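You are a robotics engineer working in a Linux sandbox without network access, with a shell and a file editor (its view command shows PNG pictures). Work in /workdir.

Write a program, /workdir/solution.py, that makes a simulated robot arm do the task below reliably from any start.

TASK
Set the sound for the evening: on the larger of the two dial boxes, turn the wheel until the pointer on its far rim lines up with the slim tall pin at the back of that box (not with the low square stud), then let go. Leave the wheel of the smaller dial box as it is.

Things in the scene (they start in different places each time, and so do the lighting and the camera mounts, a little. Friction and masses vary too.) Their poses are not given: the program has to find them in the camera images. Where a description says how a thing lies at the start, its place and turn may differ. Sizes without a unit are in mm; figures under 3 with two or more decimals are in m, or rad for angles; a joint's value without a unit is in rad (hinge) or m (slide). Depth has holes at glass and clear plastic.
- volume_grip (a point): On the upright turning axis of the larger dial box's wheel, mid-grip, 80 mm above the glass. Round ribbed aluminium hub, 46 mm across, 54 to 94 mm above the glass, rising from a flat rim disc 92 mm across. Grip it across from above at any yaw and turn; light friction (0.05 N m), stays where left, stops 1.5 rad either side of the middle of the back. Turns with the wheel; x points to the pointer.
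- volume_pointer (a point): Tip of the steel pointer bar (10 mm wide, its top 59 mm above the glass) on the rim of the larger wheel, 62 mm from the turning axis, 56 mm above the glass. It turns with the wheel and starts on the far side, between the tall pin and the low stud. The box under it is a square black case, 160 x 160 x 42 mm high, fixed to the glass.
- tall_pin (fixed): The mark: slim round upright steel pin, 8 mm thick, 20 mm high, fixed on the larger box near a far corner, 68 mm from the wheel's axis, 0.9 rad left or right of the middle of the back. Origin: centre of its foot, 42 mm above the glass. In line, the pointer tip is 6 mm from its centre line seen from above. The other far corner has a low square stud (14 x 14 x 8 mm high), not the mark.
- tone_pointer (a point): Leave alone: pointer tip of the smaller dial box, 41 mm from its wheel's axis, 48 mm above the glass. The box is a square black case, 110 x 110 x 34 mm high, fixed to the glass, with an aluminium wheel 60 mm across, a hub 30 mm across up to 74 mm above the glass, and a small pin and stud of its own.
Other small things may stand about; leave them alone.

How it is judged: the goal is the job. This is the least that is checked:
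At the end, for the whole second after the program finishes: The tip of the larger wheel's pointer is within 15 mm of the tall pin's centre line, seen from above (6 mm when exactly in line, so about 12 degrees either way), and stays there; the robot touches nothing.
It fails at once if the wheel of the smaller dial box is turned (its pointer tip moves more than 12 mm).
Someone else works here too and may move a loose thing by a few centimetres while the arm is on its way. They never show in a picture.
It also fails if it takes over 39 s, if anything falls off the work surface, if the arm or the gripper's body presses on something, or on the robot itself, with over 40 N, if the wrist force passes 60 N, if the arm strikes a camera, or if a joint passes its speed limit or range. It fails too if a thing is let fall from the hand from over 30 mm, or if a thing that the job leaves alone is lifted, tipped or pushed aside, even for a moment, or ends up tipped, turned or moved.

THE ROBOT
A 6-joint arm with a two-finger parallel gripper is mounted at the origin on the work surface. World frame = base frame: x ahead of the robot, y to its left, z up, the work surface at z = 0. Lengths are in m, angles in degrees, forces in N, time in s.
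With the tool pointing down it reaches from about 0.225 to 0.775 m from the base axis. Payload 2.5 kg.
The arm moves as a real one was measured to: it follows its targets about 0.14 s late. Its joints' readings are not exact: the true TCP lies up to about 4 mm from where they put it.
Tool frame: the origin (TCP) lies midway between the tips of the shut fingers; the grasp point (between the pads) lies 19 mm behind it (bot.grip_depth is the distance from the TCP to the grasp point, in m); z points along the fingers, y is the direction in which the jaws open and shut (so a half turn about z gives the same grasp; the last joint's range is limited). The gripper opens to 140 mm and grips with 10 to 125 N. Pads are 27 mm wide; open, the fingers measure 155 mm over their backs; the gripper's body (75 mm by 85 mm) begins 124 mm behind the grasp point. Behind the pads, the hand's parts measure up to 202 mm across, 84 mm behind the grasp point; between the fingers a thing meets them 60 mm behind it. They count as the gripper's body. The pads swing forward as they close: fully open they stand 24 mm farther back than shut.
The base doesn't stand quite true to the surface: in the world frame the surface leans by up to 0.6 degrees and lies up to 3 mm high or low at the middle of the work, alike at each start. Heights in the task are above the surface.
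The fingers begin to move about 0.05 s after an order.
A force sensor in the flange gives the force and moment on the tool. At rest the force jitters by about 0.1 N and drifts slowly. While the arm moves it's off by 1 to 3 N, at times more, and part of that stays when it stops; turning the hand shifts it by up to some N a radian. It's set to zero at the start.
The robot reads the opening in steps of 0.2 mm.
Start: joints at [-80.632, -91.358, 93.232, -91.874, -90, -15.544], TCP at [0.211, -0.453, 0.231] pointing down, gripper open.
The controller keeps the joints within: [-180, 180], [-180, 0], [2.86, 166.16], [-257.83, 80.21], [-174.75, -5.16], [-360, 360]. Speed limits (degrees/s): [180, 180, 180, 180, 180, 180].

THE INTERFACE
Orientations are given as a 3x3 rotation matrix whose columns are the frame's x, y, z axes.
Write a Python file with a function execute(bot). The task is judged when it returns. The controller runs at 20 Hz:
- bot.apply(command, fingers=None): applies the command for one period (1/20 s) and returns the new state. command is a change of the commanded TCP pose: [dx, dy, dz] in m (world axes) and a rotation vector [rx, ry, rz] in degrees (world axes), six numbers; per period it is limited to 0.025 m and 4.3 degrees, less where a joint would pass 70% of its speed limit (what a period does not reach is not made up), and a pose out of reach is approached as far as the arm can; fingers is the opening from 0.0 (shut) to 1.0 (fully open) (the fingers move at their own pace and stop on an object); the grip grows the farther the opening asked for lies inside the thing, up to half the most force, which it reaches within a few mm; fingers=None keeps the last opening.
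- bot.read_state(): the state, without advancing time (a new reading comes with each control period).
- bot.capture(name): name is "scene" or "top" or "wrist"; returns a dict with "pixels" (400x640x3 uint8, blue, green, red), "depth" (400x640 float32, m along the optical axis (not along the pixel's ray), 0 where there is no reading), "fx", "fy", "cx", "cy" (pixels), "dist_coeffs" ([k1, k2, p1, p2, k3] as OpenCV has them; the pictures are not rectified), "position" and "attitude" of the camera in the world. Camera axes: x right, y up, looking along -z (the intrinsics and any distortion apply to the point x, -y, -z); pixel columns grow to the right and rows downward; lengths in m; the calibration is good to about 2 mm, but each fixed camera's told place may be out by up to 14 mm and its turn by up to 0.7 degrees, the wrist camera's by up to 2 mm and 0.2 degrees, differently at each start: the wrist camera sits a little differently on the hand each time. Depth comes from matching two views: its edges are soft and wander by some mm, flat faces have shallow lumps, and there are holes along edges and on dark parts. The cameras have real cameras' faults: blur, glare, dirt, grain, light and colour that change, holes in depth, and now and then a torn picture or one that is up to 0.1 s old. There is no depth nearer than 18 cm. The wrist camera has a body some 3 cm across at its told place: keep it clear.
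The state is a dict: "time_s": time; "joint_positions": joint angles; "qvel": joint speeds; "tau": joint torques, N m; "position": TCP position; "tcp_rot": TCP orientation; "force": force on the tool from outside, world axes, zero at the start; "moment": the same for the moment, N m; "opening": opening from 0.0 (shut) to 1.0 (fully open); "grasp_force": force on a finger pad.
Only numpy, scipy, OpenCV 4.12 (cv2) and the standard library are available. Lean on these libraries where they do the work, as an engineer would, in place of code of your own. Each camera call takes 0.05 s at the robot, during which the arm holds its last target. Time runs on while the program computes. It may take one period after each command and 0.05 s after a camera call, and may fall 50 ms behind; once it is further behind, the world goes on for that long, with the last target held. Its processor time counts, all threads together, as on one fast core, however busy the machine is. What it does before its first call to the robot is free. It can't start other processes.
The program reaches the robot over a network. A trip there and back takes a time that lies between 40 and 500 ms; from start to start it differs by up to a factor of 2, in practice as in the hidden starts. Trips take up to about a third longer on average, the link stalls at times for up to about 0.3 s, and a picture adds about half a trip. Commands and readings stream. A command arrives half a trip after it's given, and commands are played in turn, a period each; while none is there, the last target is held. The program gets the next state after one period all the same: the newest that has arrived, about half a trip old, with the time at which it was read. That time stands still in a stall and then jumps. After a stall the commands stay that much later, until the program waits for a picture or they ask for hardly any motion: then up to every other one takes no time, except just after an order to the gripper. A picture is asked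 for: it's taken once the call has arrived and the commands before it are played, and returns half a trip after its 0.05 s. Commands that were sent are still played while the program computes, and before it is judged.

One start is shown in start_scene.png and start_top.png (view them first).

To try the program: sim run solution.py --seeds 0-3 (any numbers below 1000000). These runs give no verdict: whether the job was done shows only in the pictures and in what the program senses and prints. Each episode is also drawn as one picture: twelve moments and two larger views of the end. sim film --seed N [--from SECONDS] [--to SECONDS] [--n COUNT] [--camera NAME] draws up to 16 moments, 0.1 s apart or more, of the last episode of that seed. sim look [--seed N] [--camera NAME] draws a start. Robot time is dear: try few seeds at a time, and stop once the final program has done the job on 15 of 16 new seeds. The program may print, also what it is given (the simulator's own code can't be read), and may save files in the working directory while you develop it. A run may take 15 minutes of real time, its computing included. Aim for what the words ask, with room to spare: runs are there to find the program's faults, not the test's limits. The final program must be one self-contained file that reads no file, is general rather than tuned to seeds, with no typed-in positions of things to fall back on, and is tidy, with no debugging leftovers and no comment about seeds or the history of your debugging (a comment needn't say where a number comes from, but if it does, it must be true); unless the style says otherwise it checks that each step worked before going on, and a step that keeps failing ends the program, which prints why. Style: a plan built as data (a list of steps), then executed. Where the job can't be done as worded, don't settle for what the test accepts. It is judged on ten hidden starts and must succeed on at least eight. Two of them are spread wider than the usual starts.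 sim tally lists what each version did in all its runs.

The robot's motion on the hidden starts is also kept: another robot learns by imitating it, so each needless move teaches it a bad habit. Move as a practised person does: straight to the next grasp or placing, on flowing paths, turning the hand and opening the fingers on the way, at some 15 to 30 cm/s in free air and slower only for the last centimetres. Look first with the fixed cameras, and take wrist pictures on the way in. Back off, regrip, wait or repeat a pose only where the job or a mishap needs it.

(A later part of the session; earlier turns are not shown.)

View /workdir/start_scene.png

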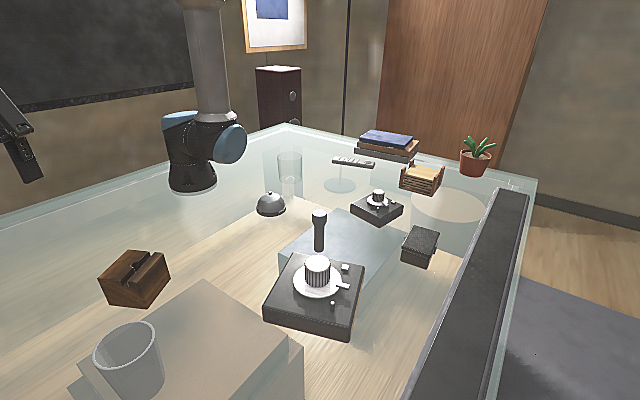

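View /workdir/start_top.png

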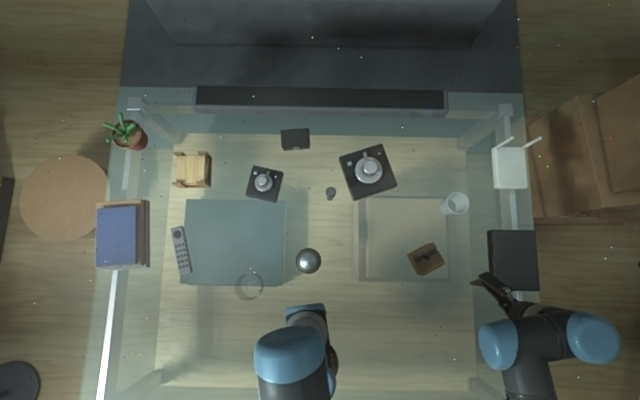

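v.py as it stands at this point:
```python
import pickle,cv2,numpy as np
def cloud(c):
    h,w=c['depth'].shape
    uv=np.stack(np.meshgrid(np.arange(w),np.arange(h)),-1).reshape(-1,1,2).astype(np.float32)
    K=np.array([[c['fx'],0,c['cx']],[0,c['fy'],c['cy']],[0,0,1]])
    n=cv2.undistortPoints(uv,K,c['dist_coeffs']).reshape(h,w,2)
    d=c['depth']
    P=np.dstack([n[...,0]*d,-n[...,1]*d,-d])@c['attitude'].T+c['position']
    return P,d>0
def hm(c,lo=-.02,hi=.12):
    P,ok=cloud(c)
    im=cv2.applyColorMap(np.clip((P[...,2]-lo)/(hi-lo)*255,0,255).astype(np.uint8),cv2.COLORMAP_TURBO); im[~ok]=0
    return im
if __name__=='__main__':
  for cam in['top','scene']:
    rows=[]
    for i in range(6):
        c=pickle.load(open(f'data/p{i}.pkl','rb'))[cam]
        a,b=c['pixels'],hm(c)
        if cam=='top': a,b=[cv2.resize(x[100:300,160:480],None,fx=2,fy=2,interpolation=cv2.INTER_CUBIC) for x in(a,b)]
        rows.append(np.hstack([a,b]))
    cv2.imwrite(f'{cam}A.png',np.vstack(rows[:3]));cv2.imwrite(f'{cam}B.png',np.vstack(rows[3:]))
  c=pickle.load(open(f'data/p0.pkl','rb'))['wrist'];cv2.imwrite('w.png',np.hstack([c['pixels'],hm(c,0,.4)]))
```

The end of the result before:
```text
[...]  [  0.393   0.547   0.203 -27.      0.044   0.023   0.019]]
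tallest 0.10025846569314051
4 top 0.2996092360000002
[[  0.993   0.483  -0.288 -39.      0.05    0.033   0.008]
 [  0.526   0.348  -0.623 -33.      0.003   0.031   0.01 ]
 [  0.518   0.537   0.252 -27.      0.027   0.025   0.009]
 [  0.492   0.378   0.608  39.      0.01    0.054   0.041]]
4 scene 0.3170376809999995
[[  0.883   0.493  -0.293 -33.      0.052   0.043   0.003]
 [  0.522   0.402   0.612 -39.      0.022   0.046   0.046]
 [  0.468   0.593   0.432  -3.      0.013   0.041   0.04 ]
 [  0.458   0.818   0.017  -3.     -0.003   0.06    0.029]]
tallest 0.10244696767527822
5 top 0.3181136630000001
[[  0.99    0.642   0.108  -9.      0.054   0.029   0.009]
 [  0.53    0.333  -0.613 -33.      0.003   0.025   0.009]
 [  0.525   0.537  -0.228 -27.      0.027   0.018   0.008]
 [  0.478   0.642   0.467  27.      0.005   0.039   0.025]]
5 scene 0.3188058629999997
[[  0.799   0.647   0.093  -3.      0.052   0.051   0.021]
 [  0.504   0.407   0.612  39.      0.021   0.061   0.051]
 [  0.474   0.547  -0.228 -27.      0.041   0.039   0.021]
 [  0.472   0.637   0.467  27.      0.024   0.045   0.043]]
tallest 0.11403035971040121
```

```bash
cd /workdir; (sed '/^if __name__/,$d' coarse.py; cat <<'E'
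import pickle,os
from scipy.spatial.transform import Rotation as Rot
def execute(bot):
    s=bot.read_state(); p0=np.array(s['position']); R=s['tcp_rot']; y0=np.arctan2(R[1,0],R[0,0])
    d={'top':bot.capture('top')}
    o=find_box(d['top'])[0]; d['o']=o
    p3=np.array([o[1],o[2],.145])
    p1=p0+(p3-p0)*[.4,.4,0]; p2=p3+(p0-p3)*[.15,.15,0]; p2[2]=.23
    N=int(np.linalg.norm(p3-p0)/.18*20); last=p0; ly=y0; log=[]
    for k in range(1,N+1):
        u=k/N; u=u*u*(3-2*u)
        p=(1-u)**3*p0+3*(1-u)**2*u*p1+3*(1-u)*u*u*p2+u**3*p3; y=y0*(1-u)
        s=bot.apply([*(p-last),0,0,np.degrees(y-ly)],.55); last=p; ly=y; log.append((p,s))
    d['w']=[]
    for k in range(4):
        d['w'].append(bot.capture('wrist')); s=bot.read_state(); print(s['time_s'],s['position']-p3,d['w'][-1]['position'],s['force'],s['opening'])
    d['log']=log
    i=0
    while os.path.exists(f'/workdir/data/l{i}.pkl'): i+=1
    pickle.dump(d,open(f'/workdir/data/l{i}.pkl','wb'))
E
) > probe2.py; sim run probe2.py --seeds 4-11
cat > v2.py <<'E'
from v import *
rows=[]
for i in range(8):
    c=pickle.load(open(f'data/l{i}.pkl','rb'))['w'][2]
    rows.append(np.hstack([c['pixels'][20:340,160:480],hm(c,.03,.1)[20:340,160:480]]))
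cv2.imwrite('w.png',np.hstack([np.vstack(rows[:4]),np.vstack(rows[4:])]))
E
python3 v2.py
```

View /workdir/w.png

```text
seed 4: ran (6.15 s)
  peaks (forces smoothed over 0.04 s; joint_speed as a share of its limit): {'wrist_N': 0.48, 'joint_speed': 0.22}
  printed:
    4.3917 [-0.00015755 -0.00019355  0.00019127] [0.72545151 0.09927779 0.3698874 ] [ 2.89099404 -1.28921615  0.01493247] 0.5503142857142856
    4.5417 [-2.52747754e-05 -2.29757929e-05  1.25846172e-05] [0.725737   0.09976806 0.36952509] [ 2.77667391 -1.24021062  0.1943292 ] 0.5503142857142856
    4.675 [-2.71537714e-06 -9.41558108e-07  3.06359863e-06] [0.72579407 0.09986337 0.36946431] [ 2.67237248 -1.21676569  0.33530081] 0.5503142857142856
    4.825 [ 1.19165787e-06 -1.10340183e-06 -3.38638047e-06] [0.7258014  0.09987474 0.36946093] [ 2.96936392 -1.32235191  0.23253845] 0.5503142857142856
seed 5: ran (3.95 s)
  peaks (forces smoothed over 0.04 s; joint_speed as a share of its limit): {'wrist_N': 0.82, 'joint_speed': 0.19}
  printed:
    2.1167 [-0.00078156 -0.00032847  0.00118808] [ 0.56302489 -0.29860179  0.37416471] [-1.67841461 -2.27698636 -0.29537811] 0.5503142857142856
    2.275 [-8.82815572e-05 -1.91421355e-05  9.91503219e-05] [ 0.56551734 -0.29549612  0.36985662] [-1.81259506 -1.96682788 -0.04650137] 0.5503142857142856
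    2.4417 [-5.52918773e-06  3.68724667e-07  8.24338243e-06] [ 0.56578087 -0.29516119  0.36949016] [-1.45551762 -1.89474233  0.15105355] 0.5503142857142856
    2.6083 [-1.30274244e-06  1.99654563e-06  3.10726373e-07] [ 0.5658017  -0.29513157  0.36946491] [-1.82486845 -1.92157924  0.19273347] 0.5503142857142856
seed 6: ran (6.54 s)
  peaks (forces smoothed over 0.04 s; joint_speed as a share of its limit): {'wrist_N': 1.71, 'joint_speed': 0.28}
  printed:
    4.7167 [-0.00017096 -0.00038189  0.00025184] [0.55531117 0.2482817  0.37036522] [-3.850114   -0.87139956  0.0983804 ] 0.5503142857142856
    4.875 [-2.30431876e-05 -3.93909587e-05  2.01499502e-05] [0.555748   0.24970829 0.36952657] [-4.0578137  -0.85173075  0.23030358] 0.5503142857142856
    5.0417 [-1.48009791e-06 -1.69825635e-06  2.54227479e-06] [0.55579693 0.24985973 0.36946472] [-4.25426126 -0.71039757 -0.19623717] 0.5503142857142856
    5.2083 [ 2.31131602e-06 -7.41013938e-07 -2.51161690e-06] [0.55580194 0.24987416 0.36946217] [-4.01526602 -0.83991701  0.05931481] 0.5503142857142856
seed 7: ran (3.99 s)
  peaks (forces smoothed over 0.04 s; joint_speed as a share of its limit): {'wrist_N': 0.78, 'joint_speed': 0.2}
  printed:
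    2.2167 [-0.00064078 -0.00070429  0.00138596] [ 0.49895069 -0.18896509  0.3735148 ] [-2.276087    0.81957568 -0.43627017] 0.5503142857142856
    2.3583 [-1.00925996e-04 -6.18642261e-05  1.59057190e-04] [ 0.50055167 -0.18563763  0.3699459 ] [-2.03282765  0.79433995  0.1504441 ] 0.5503142857142856
    2.5083 [-6.90606006e-06  1.65498278e-06  1.48188601e-05] [ 0.500772  -0.1851854  0.369515 ] [-1.94879385  1.15397569  0.29276926] 0.5503142857142856
    2.6583 [1.48824423e-06 2.77605259e-06 4.74177382e-06] [ 0.50079868 -0.18512777  0.36946541] [-1.83824241  1.06296138  0.41344524] 0.5503142857142856
seed 8: ran (6.16 s, 0.05 s of it while the program computed)
  peaks (forces smoothed over 0.04 s; joint_speed as a share of its limit): {'wrist_N': 2.38, 'joint_speed': 0.26}
  printed:
    4.4417 [-0.00026949 -0.00048524  0.00037224] [0.59017938 0.18319972 0.37048084] [ 4.58893338 -0.16947989  0.23029111] 0.5503142857142856
    4.575 [-5.52427010e-05 -7.15355254e-05  3.39836139e-05] [0.59067978 0.18455065 0.36961837] [4.27050291 0.1850854  0.15656184] 0.5503142857142856
    4.7 [-8.17717332e-06 -9.02745340e-06  1.99229864e-06] [0.59078529 0.18482702 0.36947496] [4.3036454  0.1093939  0.32498964] 0.5503142857142856
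    4.8333 [ 1.59841790e-06 -1.56498190e-06 -7.19524517e-07] [0.59080077 0.18486542 0.36946273] [4.61326692 0.03760734 0.38478471] 0.5503142857142856
seed 9: ran (4.69 s)
  peaks (forces smoothed over 0.04 s; joint_speed as a share of its limit): {'wrist_N': 0.65, 'joint_speed': 0.19}
  printed:
    2.8167 [-0.00064309 -0.00027691  0.00069082] [ 0.68379286 -0.24219896  0.37191672] [-0.68447453  2.23858188 -0.10403543] 0.5503142857142856
    2.9917 [-5.36600378e-05 -1.48372022e-05  4.29405119e-05] [ 0.68562435 -0.24032166  0.36962722] [-0.89064196  2.44204291 -0.10194996] 0.5503142857142856
    3.175 [-1.55444010e-06 -8.46640493e-06  1.18545898e-05] [ 0.68579269 -0.24014827  0.36947847] [-0.64343174  2.49924363  0.07162995] 0.5503142857142856
    3.35 [ 1.72229724e-06 -1.06006347e-05  5.47357347e-06] [ 0.6858045  -0.24013556  0.36947231] [-0.67781952  2.33401545 -0.25061209] 0.5503142857142856
seed 10: ran (6.37 s, 0.05 s of it while the program computed)
  peaks (forces smoothed over 0.04 s; joint_speed as a share of its limit): {'wrist_N': 1.46, 'joint_speed': 0.23}
  printed:
    4.5333 [-0.0002602  -0.00033096  0.00024939] [0.69503535 0.15338559 0.37039095] [-0.0602526  -2.56541086 -0.04741026] 0.5503142857142856
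    4.7 [-3.10422810e-05 -2.70349587e-05  4.83901993e-06] [0.69572074 0.15472296 0.36952091] [-0.26609027 -2.537076   -0.00346055] 0.5503142857142856
    4.875 [ 3.04092719e-06 -3.13757913e-06  4.35838907e-06] [0.69579606 0.15486274 0.36946281] [-0.00568047 -2.37101339  0.10524968] 0.5503142857142856
    5.0333 [ 2.82516596e-06 -3.14756737e-06 -3.07395612e-06] [0.69580265 0.15487411 0.36946169] [-0.38058703 -2.28689299 -0.04228487] 0.5503142857142856
seed 11: ran (6.23 s)
  peaks (forces smoothed over 0.04 s; joint_speed as a share of its limit): {'wrist_N': 0.65, 'joint_speed': 0.28}
  printed:
    4.4833 [-0.00021328 -0.00047654  0.00032158] [0.55031945 0.24828188 0.37036482] [1.7754908  0.67674495 0.66891441] 0.5503142857142856
    4.6333 [-3.45729475e-05 -5.16602145e-05  2.21068579e-05] [0.55072598 0.24963475 0.36956322] [1.74818519 0.23344054 0.6721425 ] 0.5503142857142856
    4.7667 [-3.40041287e-06 -5.32768391e-06  5.80175574e-07] [0.55079099 0.24984274 0.36946857] [1.70461831 0.18290768 0.5098591 ] 0.5503142857142856
    4.9 [-2.70126233e-06  1.24850267e-06 -4.41937673e-06] [0.55080078 0.24987198 0.36946092] [1.62645838 0.19394969 0.4798096 ] 0.5503142857142856
seed 4 drawn, picture: /workdir/pics/film_14_4.png
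seed 5 drawn, picture: /workdir/pics/film_14_5.png
seed 6 drawn, picture: /workdir/pics/film_14_6.png
seed 7 drawn, picture: /workdir/pics/film_14_7.png
seed 8 drawn, picture: /workdir/pics/film_14_8.png
seed 9 drawn, picture: /workdir/pics/film_14_9.png
seed 10 drawn, picture: /workdir/pics/film_14_10.png
seed 11 drawn, picture: /workdir/pics/film_14_11.png
8 run
```

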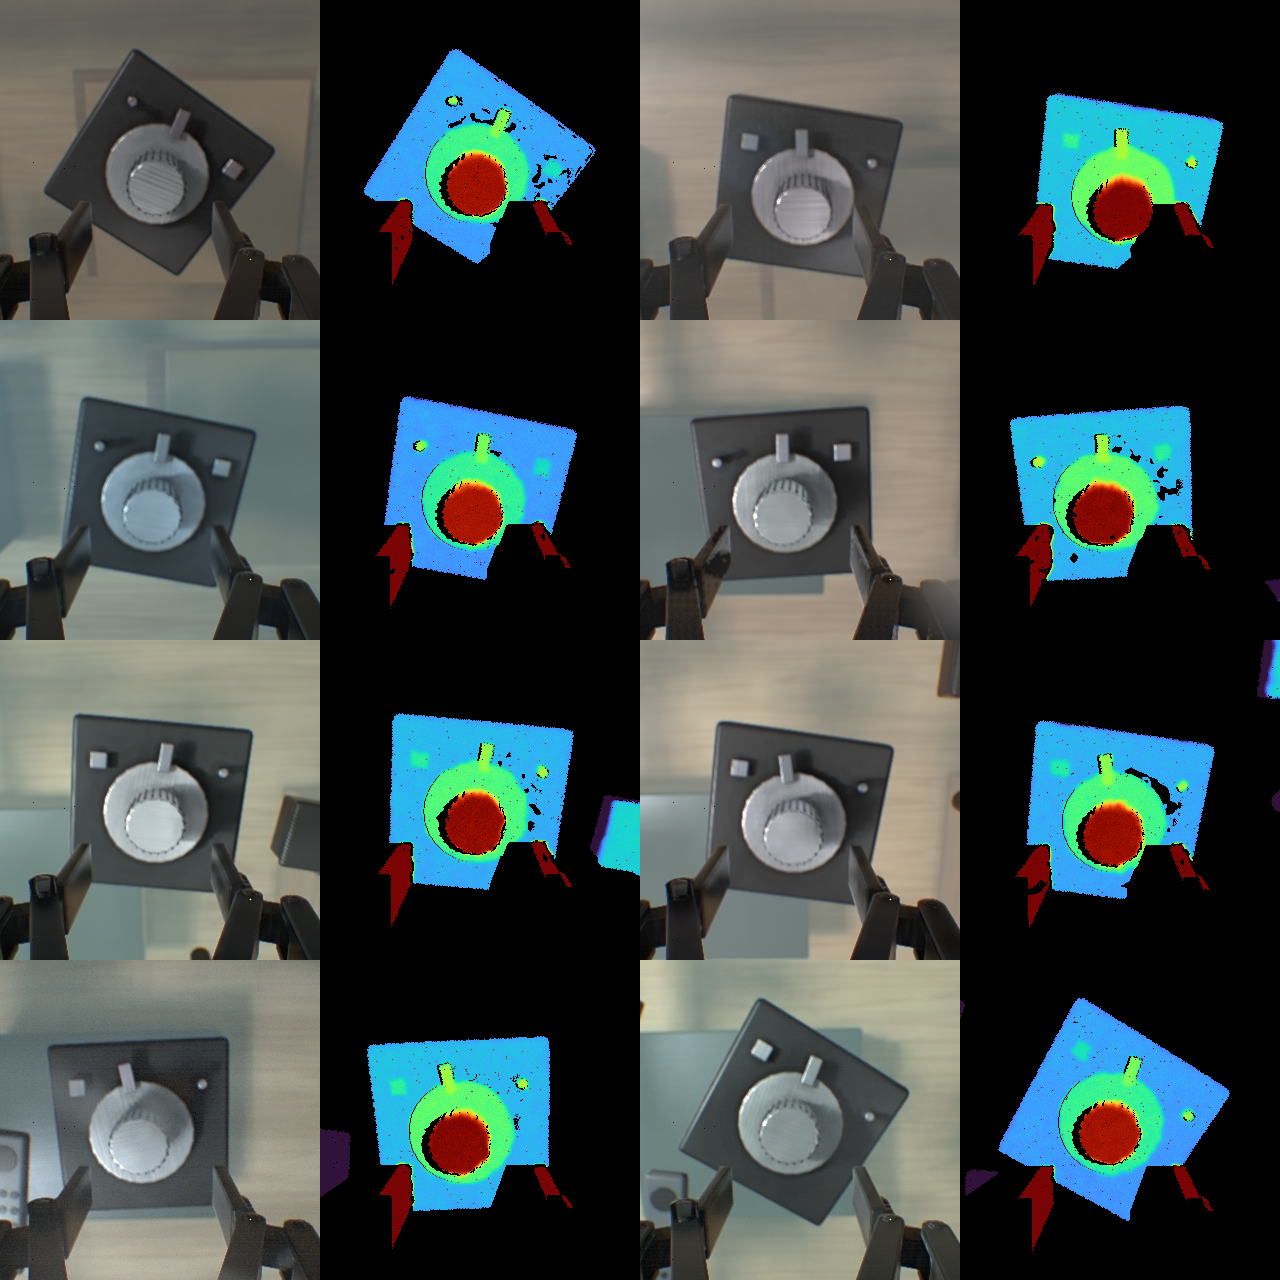

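```bash
cd /workdir; cat > solution.py <<'E'
"""Turn the wheel of the larger dial box until its pointer lines up with the tall pin.

A fixed camera finds the box; the wrist camera then measures the wheel's axis, the pointer
and the pin. The hand grips the hub from above, turns it, lets go and lifts clear.
Units are metres, radians and seconds. Bearings are about the vertical, from world x.
"""
from dataclasses import dataclass

import cv2
import numpy as np
from scipy.optimize import least_squares

cv2.setNumThreads(1)

# The larger dial box. Heights are above its deck, the top face of the case.
DECK_Z = 0.042
BOX_HALF = 0.080
HUB_RADIUS, HUB_HEIGHT = 0.023, 0.052
DISC_RADIUS, DISC_HEIGHT = 0.046, 0.012
POINTER_HEIGHT, POINTER_HALF_WIDTH = 0.017, 0.005
PIN_HEIGHT, STUD_HEIGHT = 0.020, 0.008
MARK_RADIUS, MARK_SPREAD = 0.068, 1.8       # pin and stud: from the axis, from each other

# The hand. Heights are the TCP's, above the deck.
FULL_OPENING = 0.140
CLEAR_OPENING = 0.076
GRIP_OPENING = 0.040
GRIP_HEIGHT = 0.026
LOOK_HEIGHT = 0.100
MAX_POINTER_OFFSET = np.radians(45)         # from the hand's x axis, to keep the pointer in view

# Motion.
PERIOD = 0.05
TRAVEL_SPEED, NEAR_SPEED = 0.28, 0.14
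TRAVEL_TURN_RATE, WHEEL_TURN_RATE = np.radians(70), np.radians(55)
RAMP_TIME = 0.5
BUMP_FORCE, GRIP_FORCE_LIMIT = 15.0, 40.0

# Checks.
TRIM_TOLERANCE, FINAL_TOLERANCE = np.radians(3), np.radians(6)
PICTURE_TRIES, ROUNDS = 4, 3


class StepFailed(Exception):
    """A step did not have the effect it should have."""


def wrap(angle):
    return (angle + np.pi) % (2 * np.pi) - np.pi


def heading(bearing):
    return np.stack([np.cos(bearing), np.sin(bearing)], axis=-1)


# ---------------------------------------------------------------------------- vision

class PlanView:
    """A picture resampled on the level plane z: rows run along world x, columns along y.

    `bright` is the log brightness; `height` is the world z seen there, NaN without depth.
    """

    def __init__(self, shot, centre, z, reach, cell=0.001):
        count = 2 * round(reach / cell) + 1
        self.cell, self.corner = cell, np.asarray(centre) - (count // 2) * cell
        eye = np.asarray(shot["position"])
        grid_to_ray = np.column_stack([[0, cell, 0], [cell, 0, 0], [*self.corner, z] - eye])
        grid_to_camera = np.diag([1, -1, -1]) @ np.asarray(shot["attitude"]).T @ grid_to_ray
        matrix = np.array([[shot["fx"], 0, shot["cx"]], [0, shot["fy"], shot["cy"]], [0, 0, 1]])
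        maps = cv2.initUndistortRectifyMap(
            matrix, np.asarray(shot["dist_coeffs"], float), np.linalg.inv(grid_to_camera),
            np.eye(3), (count, count), cv2.CV_32FC1)
        grey = cv2.remap(cv2.cvtColor(shot["pixels"], cv2.COLOR_BGR2GRAY), *maps,
                         cv2.INTER_LINEAR, borderMode=cv2.BORDER_REPLICATE)
        self.bright = np.log(grey.astype(np.float32) + 20)
        depth = cv2.remap(shot["depth"], *maps, cv2.INTER_NEAREST)
        rows, cols = np.ogrid[:count, :count]
        plane_depth = grid_to_camera[2, 0] * cols + grid_to_camera[2, 1] * rows + grid_to_camera[2, 2]
        height = eye[2] + (z - eye[2]) * depth / np.maximum(plane_depth, 1e-3)
        self.height = np.where(depth > 0, height, np.nan).astype(np.float32)
        self.x, self.y = self.corner[0] + rows * cell, self.corner[1] + cols * cell

    def peak(self, image):
        """World xy of an image's largest value."""
        return self.corner + self.cell * np.array(np.unravel_index(image.argmax(), image.shape))

    def sample(self, image, points):
        """An image's values at a 2-D array of world xy points."""
        index = ((points - self.corner) / self.cell).astype(np.float32)
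        return cv2.remap(image, index[..., 1], index[..., 0], cv2.INTER_LINEAR,
                         borderMode=cv2.BORDER_REPLICATE)

    def level(self, centre, inner, outer, low, high):
        """Median of the heights between low and high on a ring; NaN if there are too few."""
        radius = np.hypot(self.x - centre[0], self.y - centre[1])
        ring = self.height[(radius >= inner) & (radius <= outer)]
        seen = ring[(ring > low) & (ring < high)]
        return float(np.median(seen)) if len(seen) > 0.1 * len(ring) else np.nan

    def relief(self, deck_z):
        """Height above the deck of the low parts; holes and taller things count as deck."""
        above = np.nan_to_num(self.height - np.float32(deck_z))
        return np.where((above > 0) & (above < 1.5 * PIN_HEIGHT), above, np.float32(0))


def contrast(image, inside, outside):
    """At each cell, the image's mean under one mask less its mean under another."""
    kernel = inside / inside.sum() - outside / outside.sum()
    return cv2.filter2D(image, -1, kernel.astype(np.float32), borderType=cv2.BORDER_REPLICATE)


def ring_contrast(view, image, inside, outside):
    """`contrast` between two rings, each given as (inner radius, outer radius)."""
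    half = int(np.ceil(outside[1] / view.cell))
    radius = np.hypot(*np.mgrid[-half:half + 1, -half:half + 1]) * view.cell
    return contrast(image, *[(radius >= a) & (radius < b) for a, b in (inside, outside)])


def find_box(shot):
    """Rough xy of the larger box in a fixed camera: a square of its size with a hub on it."""
    view = PlanView(shot, (0.5, 0.0), DECK_Z, reach=0.64, cell=0.008)
    solid = (np.abs(view.height - DECK_Z) < 0.04) | (np.abs(view.height - DECK_Z - HUB_HEIGHT) < 0.03)
    solid = cv2.morphologyEx(solid.astype(np.float32), cv2.MORPH_CLOSE, np.ones((2, 2)))
    x, y = np.mgrid[-18:19, -18:19] * view.cell
    fit = np.zeros_like(solid)
    for c, s in heading(np.radians(np.arange(0, 90, 10))):
        extent = np.maximum(np.abs(c * x + s * y), np.abs(c * y - s * x))
        border = (extent > BOX_HALF + 0.004) & (extent < BOX_HALF + 0.022)
        fit = np.maximum(fit, contrast(solid, extent < BOX_HALF - 0.002, border))
    while fit.max() > 0.5:
        centre = view.peak(fit)
        deck_z = view.level(centre, 0.055, 0.075, DECK_Z - 0.04, DECK_Z + 0.04)
        if np.isfinite(deck_z):
            top = PlanView(shot, centre, DECK_Z + HUB_HEIGHT, reach=0.04, cell=0.004)
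            hub_z = top.level(centre, 0, 1.3 * HUB_RADIUS, deck_z + 0.75 * HUB_HEIGHT, deck_z + 0.07)
            if np.isfinite(hub_z):
                return centre
        fit[np.hypot(view.x - centre[0], view.y - centre[1]) < BOX_HALF] = 0
    raise StepFailed("the larger dial box is not to be seen")


def find_wheel(shot, guess):
    """The wheel's axis (xy), from the edge of its rim disc, and the height of the deck."""
    view = PlanView(shot, guess, DECK_Z, reach=0.08, cell=0.002)
    deck_z = view.level(guess, 0.055, 0.080, DECK_Z - 0.015, DECK_Z + 0.015)
    if not np.isfinite(deck_z):
        raise StepFailed("no box under the hand")
    view = PlanView(shot, guess, deck_z + DISC_HEIGHT, reach=0.11)
    axis = view.peak(ring_contrast(view, view.bright, (DISC_RADIUS - 0.004, DISC_RADIUS),
                                   (DISC_RADIUS, DISC_RADIUS + 0.004)))

    spokes = heading(np.radians(np.arange(0, 360, 3)))
    radii = DISC_RADIUS + np.linspace(-0.005, 0.005, 41)
    profiles = view.sample(cv2.GaussianBlur(view.bright, (0, 0), 0.8),
                           axis + spokes[:, None] * radii[None, :, None])
    fall = profiles[:, :-4] - profiles[:, 4:]
    edge = axis + spokes * radii[2:-2][fall.argmax(axis=1), None]
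    circle = least_squares(lambda p: 1000 * (np.linalg.norm(edge - p[:2], axis=1) - p[2]),
                           [*axis, DISC_RADIUS], loss="cauchy", f_scale=0.5, x_scale=0.001)
    axis, radius = circle.x[:2], circle.x[2]
    if np.mean(np.abs(circle.fun) < 1.0) < 0.6 or abs(radius - DISC_RADIUS) > 0.003:
        raise StepFailed("the wheel's rim is not clear in the wrist picture")

    deck_z = view.level(axis, 0.055, 0.078, DECK_Z - 0.015, DECK_Z + 0.015)
    if not np.isfinite(deck_z):
        raise StepFailed("no depth on the box around the wheel")
    return axis, deck_z


def evidence(shot, axis, deck_z, height):
    """A view at a part's height, with an image that is high where things are bright and raised."""
    view = PlanView(shot, axis, deck_z + height, reach=0.09)
    return view, view.bright + view.relief(deck_z) / np.float32(height)


def find_pointer(shot, axis, deck_z, near, span):
    """Bearing of the pointer bar, looked for within `span` of `near`."""
    view, image = evidence(shot, axis, deck_z, POINTER_HEIGHT)
    bearings = near + np.arange(-span, span, np.radians(0.25))
    along, across = np.meshgrid(np.linspace(0.050, 0.059, 7), np.linspace(-1.9, 1.9, 20))
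    along, across = along.ravel(), across.ravel()
    points = (axis + heading(bearings)[:, None] * along[:, None]
              + heading(bearings + np.pi / 2)[:, None] * POINTER_HALF_WIDTH * across[:, None])
    values, on_bar = view.sample(image, points), np.abs(across) < 1
    score = values[:, on_bar].mean(axis=1) - values[:, ~on_bar].mean(axis=1)
    if score.max() < 0.35:
        raise StepFailed("the pointer is not clear in the wrist picture")
    return bearings[score.argmax()]


def mark_score(shot, axis, deck_z, bearings, height, inside, outside):
    """How well a mark of a given height and size fits at each bearing on the marks' circle."""
    view, image = evidence(shot, axis, deck_z, height)
    radii = MARK_RADIUS + np.linspace(-0.002, 0.002, 5)
    points = axis + heading(bearings)[:, None] * radii[:, None]
    return view.sample(ring_contrast(view, image, inside, outside), points).max(axis=1)


def pin_score(shot, axis, deck_z, bearings):
    return mark_score(shot, axis, deck_z, bearings, PIN_HEIGHT, (0, 0.0038), (0.0048, 0.007))


def stud_score(shot, axis, deck_z, bearings):
    return mark_score(shot, axis, deck_z, bearings, STUD_HEIGHT, (0.004, 0.007), (0.010, 0.013))


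def choose_pin(shot, axis, deck_z, pointer):
    """Bearing of the pin: the pointer lies between a slim tall mark and a wide low one."""
    offsets = np.arange(0.1, MARK_SPREAD - 0.1, np.radians(0.25))
    pins = pointer + np.concatenate([offsets, -offsets])
    studs = pins - np.sign(pins - pointer) * MARK_SPREAD
    score = pin_score(shot, axis, deck_z, pins) + stud_score(shot, axis, deck_z, studs)
    best = pins[score.argmax()]
    if score.max() - score[np.abs(pins - best) > 0.3].max() < 0.3:
        raise StepFailed("cannot tell the pin from the stud")
    return best


def find_pin(shot, axis, deck_z, near):
    """Bearing of the pin, whose place is already roughly known."""
    bearings = near + np.radians(np.arange(-8, 8, 0.25))
    score = pin_score(shot, axis, deck_z, bearings)
    if score.max() < 0.2:
        raise StepFailed("the pin is not clear in the wrist picture")
    return bearings[score.argmax()]


# ---------------------------------------------------------------------------- motion

def progress(cruise_time):
    """Share of a move done after each period, with smooth ramps around a steady speed."""
    ramp = min(RAMP_TIME, np.sqrt(cruise_time * RAMP_TIME))
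    total = max(cruise_time, ramp) + ramp
    count = max(int(np.ceil(total / PERIOD)), 3)
    times = (np.arange(count) + 0.5) * total / count
    speed = 1 - np.cos(np.pi * np.minimum(np.minimum(times, total - times) / ramp, 1))
    return np.cumsum(speed) / speed.sum()


def bezier(controls, count=100):
    u = np.linspace(0, 1, count)[:, None]
    points = list(controls)
    while len(points) > 1:
        points = [(1 - u) * a + u * b for a, b in zip(points, points[1:])]
    return points[0]


class Hand:
    """The downward-pointing hand; keeps track of its commanded position and yaw."""

    def __init__(self, bot):
        self.bot = bot
        self.state = bot.read_state()
        self.position = np.array(self.state["position"], float)
        self.yaw = self.measured_yaw()

    def measured_yaw(self):
        return np.arctan2(self.state["tcp_rot"][1][0], self.state["tcp_rot"][0][0])

    @property
    def force(self):
        return np.array(self.state["force"], float)

    @property
    def opening(self):
        return self.state["opening"] * FULL_OPENING

    def command(self, position, yaw, opening=None):
        change = [*(position - self.position), 0, 0, np.degrees(yaw - self.yaw)]
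        self.state = self.bot.apply(change, None if opening is None else opening / FULL_OPENING)
        self.position, self.yaw = np.array(position, float), yaw

    def move(self, controls, yaw, speed, opening=None, guarded=True):
        """Follow the Bezier curve from here through `controls`, turning to `yaw` on the way."""
        path = bezier([self.position, *np.asarray(controls, float)])
        arc = np.concatenate([[0], np.cumsum(np.linalg.norm(np.diff(path, axis=0), axis=1))])
        start_yaw, rest_force = self.yaw, self.force
        for share in progress(max(arc[-1] / speed, abs(yaw - start_yaw) / TRAVEL_TURN_RATE, PERIOD)):
            point = np.array([np.interp(share * arc[-1], arc, column) for column in path.T])
            self.command(point, start_yaw + share * (yaw - start_yaw), opening)
            if guarded and np.linalg.norm(self.force - rest_force) > BUMP_FORCE:
                raise StepFailed("the hand met something on its way")

    def wait(self, done, failure, opening=None, timeout=2.0):
        """Hold the pose until `done()`."""
        for _ in range(round(timeout / PERIOD)):
            if done():
                return
            self.command(self.position, self.yaw, opening)
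        raise StepFailed(failure)

    def arrive(self, distance):
        self.wait(lambda: np.linalg.norm(self.state["position"] - self.position) < distance
                  and abs(wrap(self.measured_yaw() - self.yaw)) < np.radians(1),
                  "the arm did not reach its target")
E
cat > t.py <<'E'
import pickle,time,numpy as np,solution as S,glob
np.set_printoptions(precision=4,suppress=True)
for i in range(6):
    d=pickle.load(open(f'data/p{i}.pkl','rb'))
    for c in('top','scene'):
        t=time.process_time()
        try:print(i,c,S.find_box(d[c]),round(time.process_time()-t,3))
        except S.StepFailed as e: print(i,c,e)
for i in range(8):
    d=pickle.load(open(f'data/l{i}.pkl','rb')); g=S.find_box(d['top']); print(i,g,d['o'][1:4])
    for w in d['w']:
        t=time.process_time()
        a,z=S.find_wheel(w,g);p=S.find_pointer(w,a,z,0,1.7);q=S.choose_pin(w,a,z,p);t=time.process_time()-t
        b=q-np.sign(q-p)*1.8+np.radians(np.arange(-8,8,.25));ss=S.stud_score(w,a,z,b)
        print('  ',a,round(z,4),np.degrees([p,q,S.find_pin(w,a,z,q),b[ss.argmax()]-q]).round(1),S.pin_score(w,a,z,np.array([q,b[32]])),S.stud_score(w,a,z,np.array([b[32],q])),round(t,3))
E
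python3 t.py
```

```text
0 top [ 0.492 -0.304] 0.018
0 scene [ 0.508 -0.304] 0.016
1 top [0.54  0.136] 0.017
1 scene [ 0.06  -0.024] 0.016
2 top [0.508 0.232] 0.016
2 scene [ 0.036 -0.016] 0.014
3 top [ 0.556 -0.12 ] 0.015
3 scene [ 0.588 -0.168] 0.014
4 top [ 0.492 -0.272] 0.015
4 scene [ 0.5   -0.288] 0.013
5 top [0.644 0.112] 0.014
5 scene [ 0.044 -0.024] 0.014
0 [ 0.492 -0.272] [  0.4825  -0.2875 -39.    ]
   [ 0.4904 -0.2896] 0.0452 [ -22.7   17.1   17.1 -102.9] [1.2725 0.3735] [1.5701 0.5874] 0.023
   [ 0.4904 -0.2896] 0.0452 [ -22.7   17.1   17.1 -102.9] [1.3293 0.3853] [1.5652 0.6397] 0.019
   [ 0.4905 -0.2896] 0.0452 [ -22.7   17.3   17.1 -103.1] [1.2581 0.3995] [1.6037 0.4298] 0.02
   [ 0.4905 -0.2896] 0.0452 [ -22.7   17.3   17.3 -103.1] [1.4122 0.3883] [1.5035 0.6322] 0.019
1 [ 0.428 -0.168] [ 0.4175 -0.1775 -9.    ]
   [ 0.4178 -0.1758] 0.0442 [  -9.4   40.3   40.3 -103.1] [1.1855 0.3621] [1.3947 0.89  ] 0.02
   [ 0.4179 -0.1758] 0.0443 [  -9.7   40.3   40.3 -103.1] [1.2587 0.3581] [1.4997 0.9511] 0.021
   [ 0.4179 -0.1759] 0.0443 [  -9.7   40.3   40.3 -103.1] [1.2727 0.3661] [1.4818 0.9086] 0.019
   [ 0.4178 -0.1758] 0.0443 [  -9.7   40.3   40.1 -103.1] [1.2361 0.3471] [1.5234 0.7577] 0.018
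2 [0.644 0.112] [ 0.6425  0.1075 -9.    ]
   [0.6522 0.1066] 0.0467 [ -9.7 -56.6 -56.6 102.9] [1.3688 0.3725] [1.659  1.0608] 0.02
   [0.6521 0.1067] 0.0467 [ -9.7 -56.6 -56.4 102.9] [1.2945 0.4153] [1.6136 0.9925] 0.02
   [0.6522 0.1067] 0.0468 [ -9.7 -56.6 -56.6 102.9] [1.3998 0.4009] [1.6394 1.027 ] 0.019
   [0.6522 0.1066] 0.0467 [ -9.7 -56.6 -56.6 102.9] [1.4033 0.4126] [1.6659 1.0174] 0.021
3 [0.484 0.272] [0.4725 0.2575 3.    ]
   [0.482  0.2693] 0.0473 [ 12.1 -49.1 -48.6 103.1] [1.4873 0.2583] [1.211  0.7713] 0.02
   [0.482  0.2693] 0.0473 [ 12.1 -49.1 -48.6 102.9] [1.4472 0.2618] [1.2348 0.8963] 0.02
   [0.4821 0.2693] 0.0473 [ 11.8 -49.6 -49.6 103.4] [1.5117 0.2367] [1.2443 0.7633] 0.019
   [0.482  0.2693] 0.0473 [ 11.8 -49.1 -48.6 102.1] [1.4539 0.2661] [1.254  0.6436] 0.021
4 [ 0.604 -0.224] [ 0.6025 -0.2325 -9.    ]
   [ 0.5907 -0.2394] 0.0488 [  0.6 -60.1 -59.9 102.4] [1.2313 0.2911] [1.3437 0.8062] 0.021
   [ 0.5908 -0.2394] 0.0488 [  0.6 -60.1 -59.9 102.4] [1.1061 0.298 ] [1.3258 0.8377] 0.02
   [ 0.5908 -0.2394] 0.0487 [  0.6 -60.6 -60.4 102.9] [1.1704 0.2848] [1.2558 0.7877] 0.021
   [ 0.5908 -0.2394] 0.0487 [  0.6 -60.4 -60.4 102.4] [1.2241 0.2891] [1.2513 0.8314] 0.019
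5 [0.516 0.2  ] [0.5075 0.1925 3.    ]
   [0.5078 0.2014] 0.0475 [   0.6   55.3   55.6 -103.1] [1.3057 0.4031] [1.8062 0.9149] 0.02
   [0.5078 0.2014] 0.0474 [   1.3   55.3   55.3 -103.1] [1.3166 0.4034] [1.8036 0.9526] 0.019
   [0.5078 0.2014] 0.0474 [   1.3   55.3   55.3 -103.1] [1.2754 0.4248] [1.7679 0.9913] 0.02
   [0.5078 0.2014] 0.0474 [   1.3   55.3   55.6 -103.1] [1.3128 0.4298] [1.7851 0.8846] 0.025
6 [0.62  0.168] [ 0.6125  0.1625 -9.    ]
   [0.6125 0.1634] 0.046 [  6.6 -59.4 -59.9 103.1] [1.3162 0.3533] [1.6189 0.8576] 0.02
   [0.6124 0.1634] 0.0459 [  6.8 -59.1 -59.1 103.1] [1.2763 0.3772] [1.6273 0.8393] 0.022
   [0.6125 0.1634] 0.046 [  6.8 -59.4 -59.1 103.1] [1.2665 0.3831] [1.6251 0.8392] 0.02
   [0.6126 0.1634] 0.046 [  6.3 -59.9 -59.9 103.6] [1.3561 0.3378] [1.6241 0.9974] 0.021
Traceback (most recent call last):
  File "/workdir/t.py", line 10, in <module>
    d=pickle.load(open(f'data/l{i}.pkl','rb')); g=S.find_box(d['top']); print(i,g,d['o'][1:4])
                                                  ~~~~~~~~~~^^^^^^^^^^
  File "/workdir/solution.py", line 140, in find_box
    raise StepFailed("the larger dial box is not to be seen")
solution.StepFailed: the larger dial box is not to be seen
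```

```bash
cd /workdir; cat > v3.py <<'E'
from v import *
rows=[]
for i in range(8):
    c=pickle.load(open(f'data/l{i}.pkl','rb'))['top']
    rows.append(np.hstack([cv2.resize(x[110:290,200:440],None,fx=1.5,fy=1.5,interpolation=cv2.INTER_NEAREST) for x in(c['pixels'],hm(c))]))
cv2.imwrite('w.png',np.hstack([np.vstack(rows[:4]),np.vstack(rows[4:])]))
E
python3 v3.py
```

View /workdir/w.png

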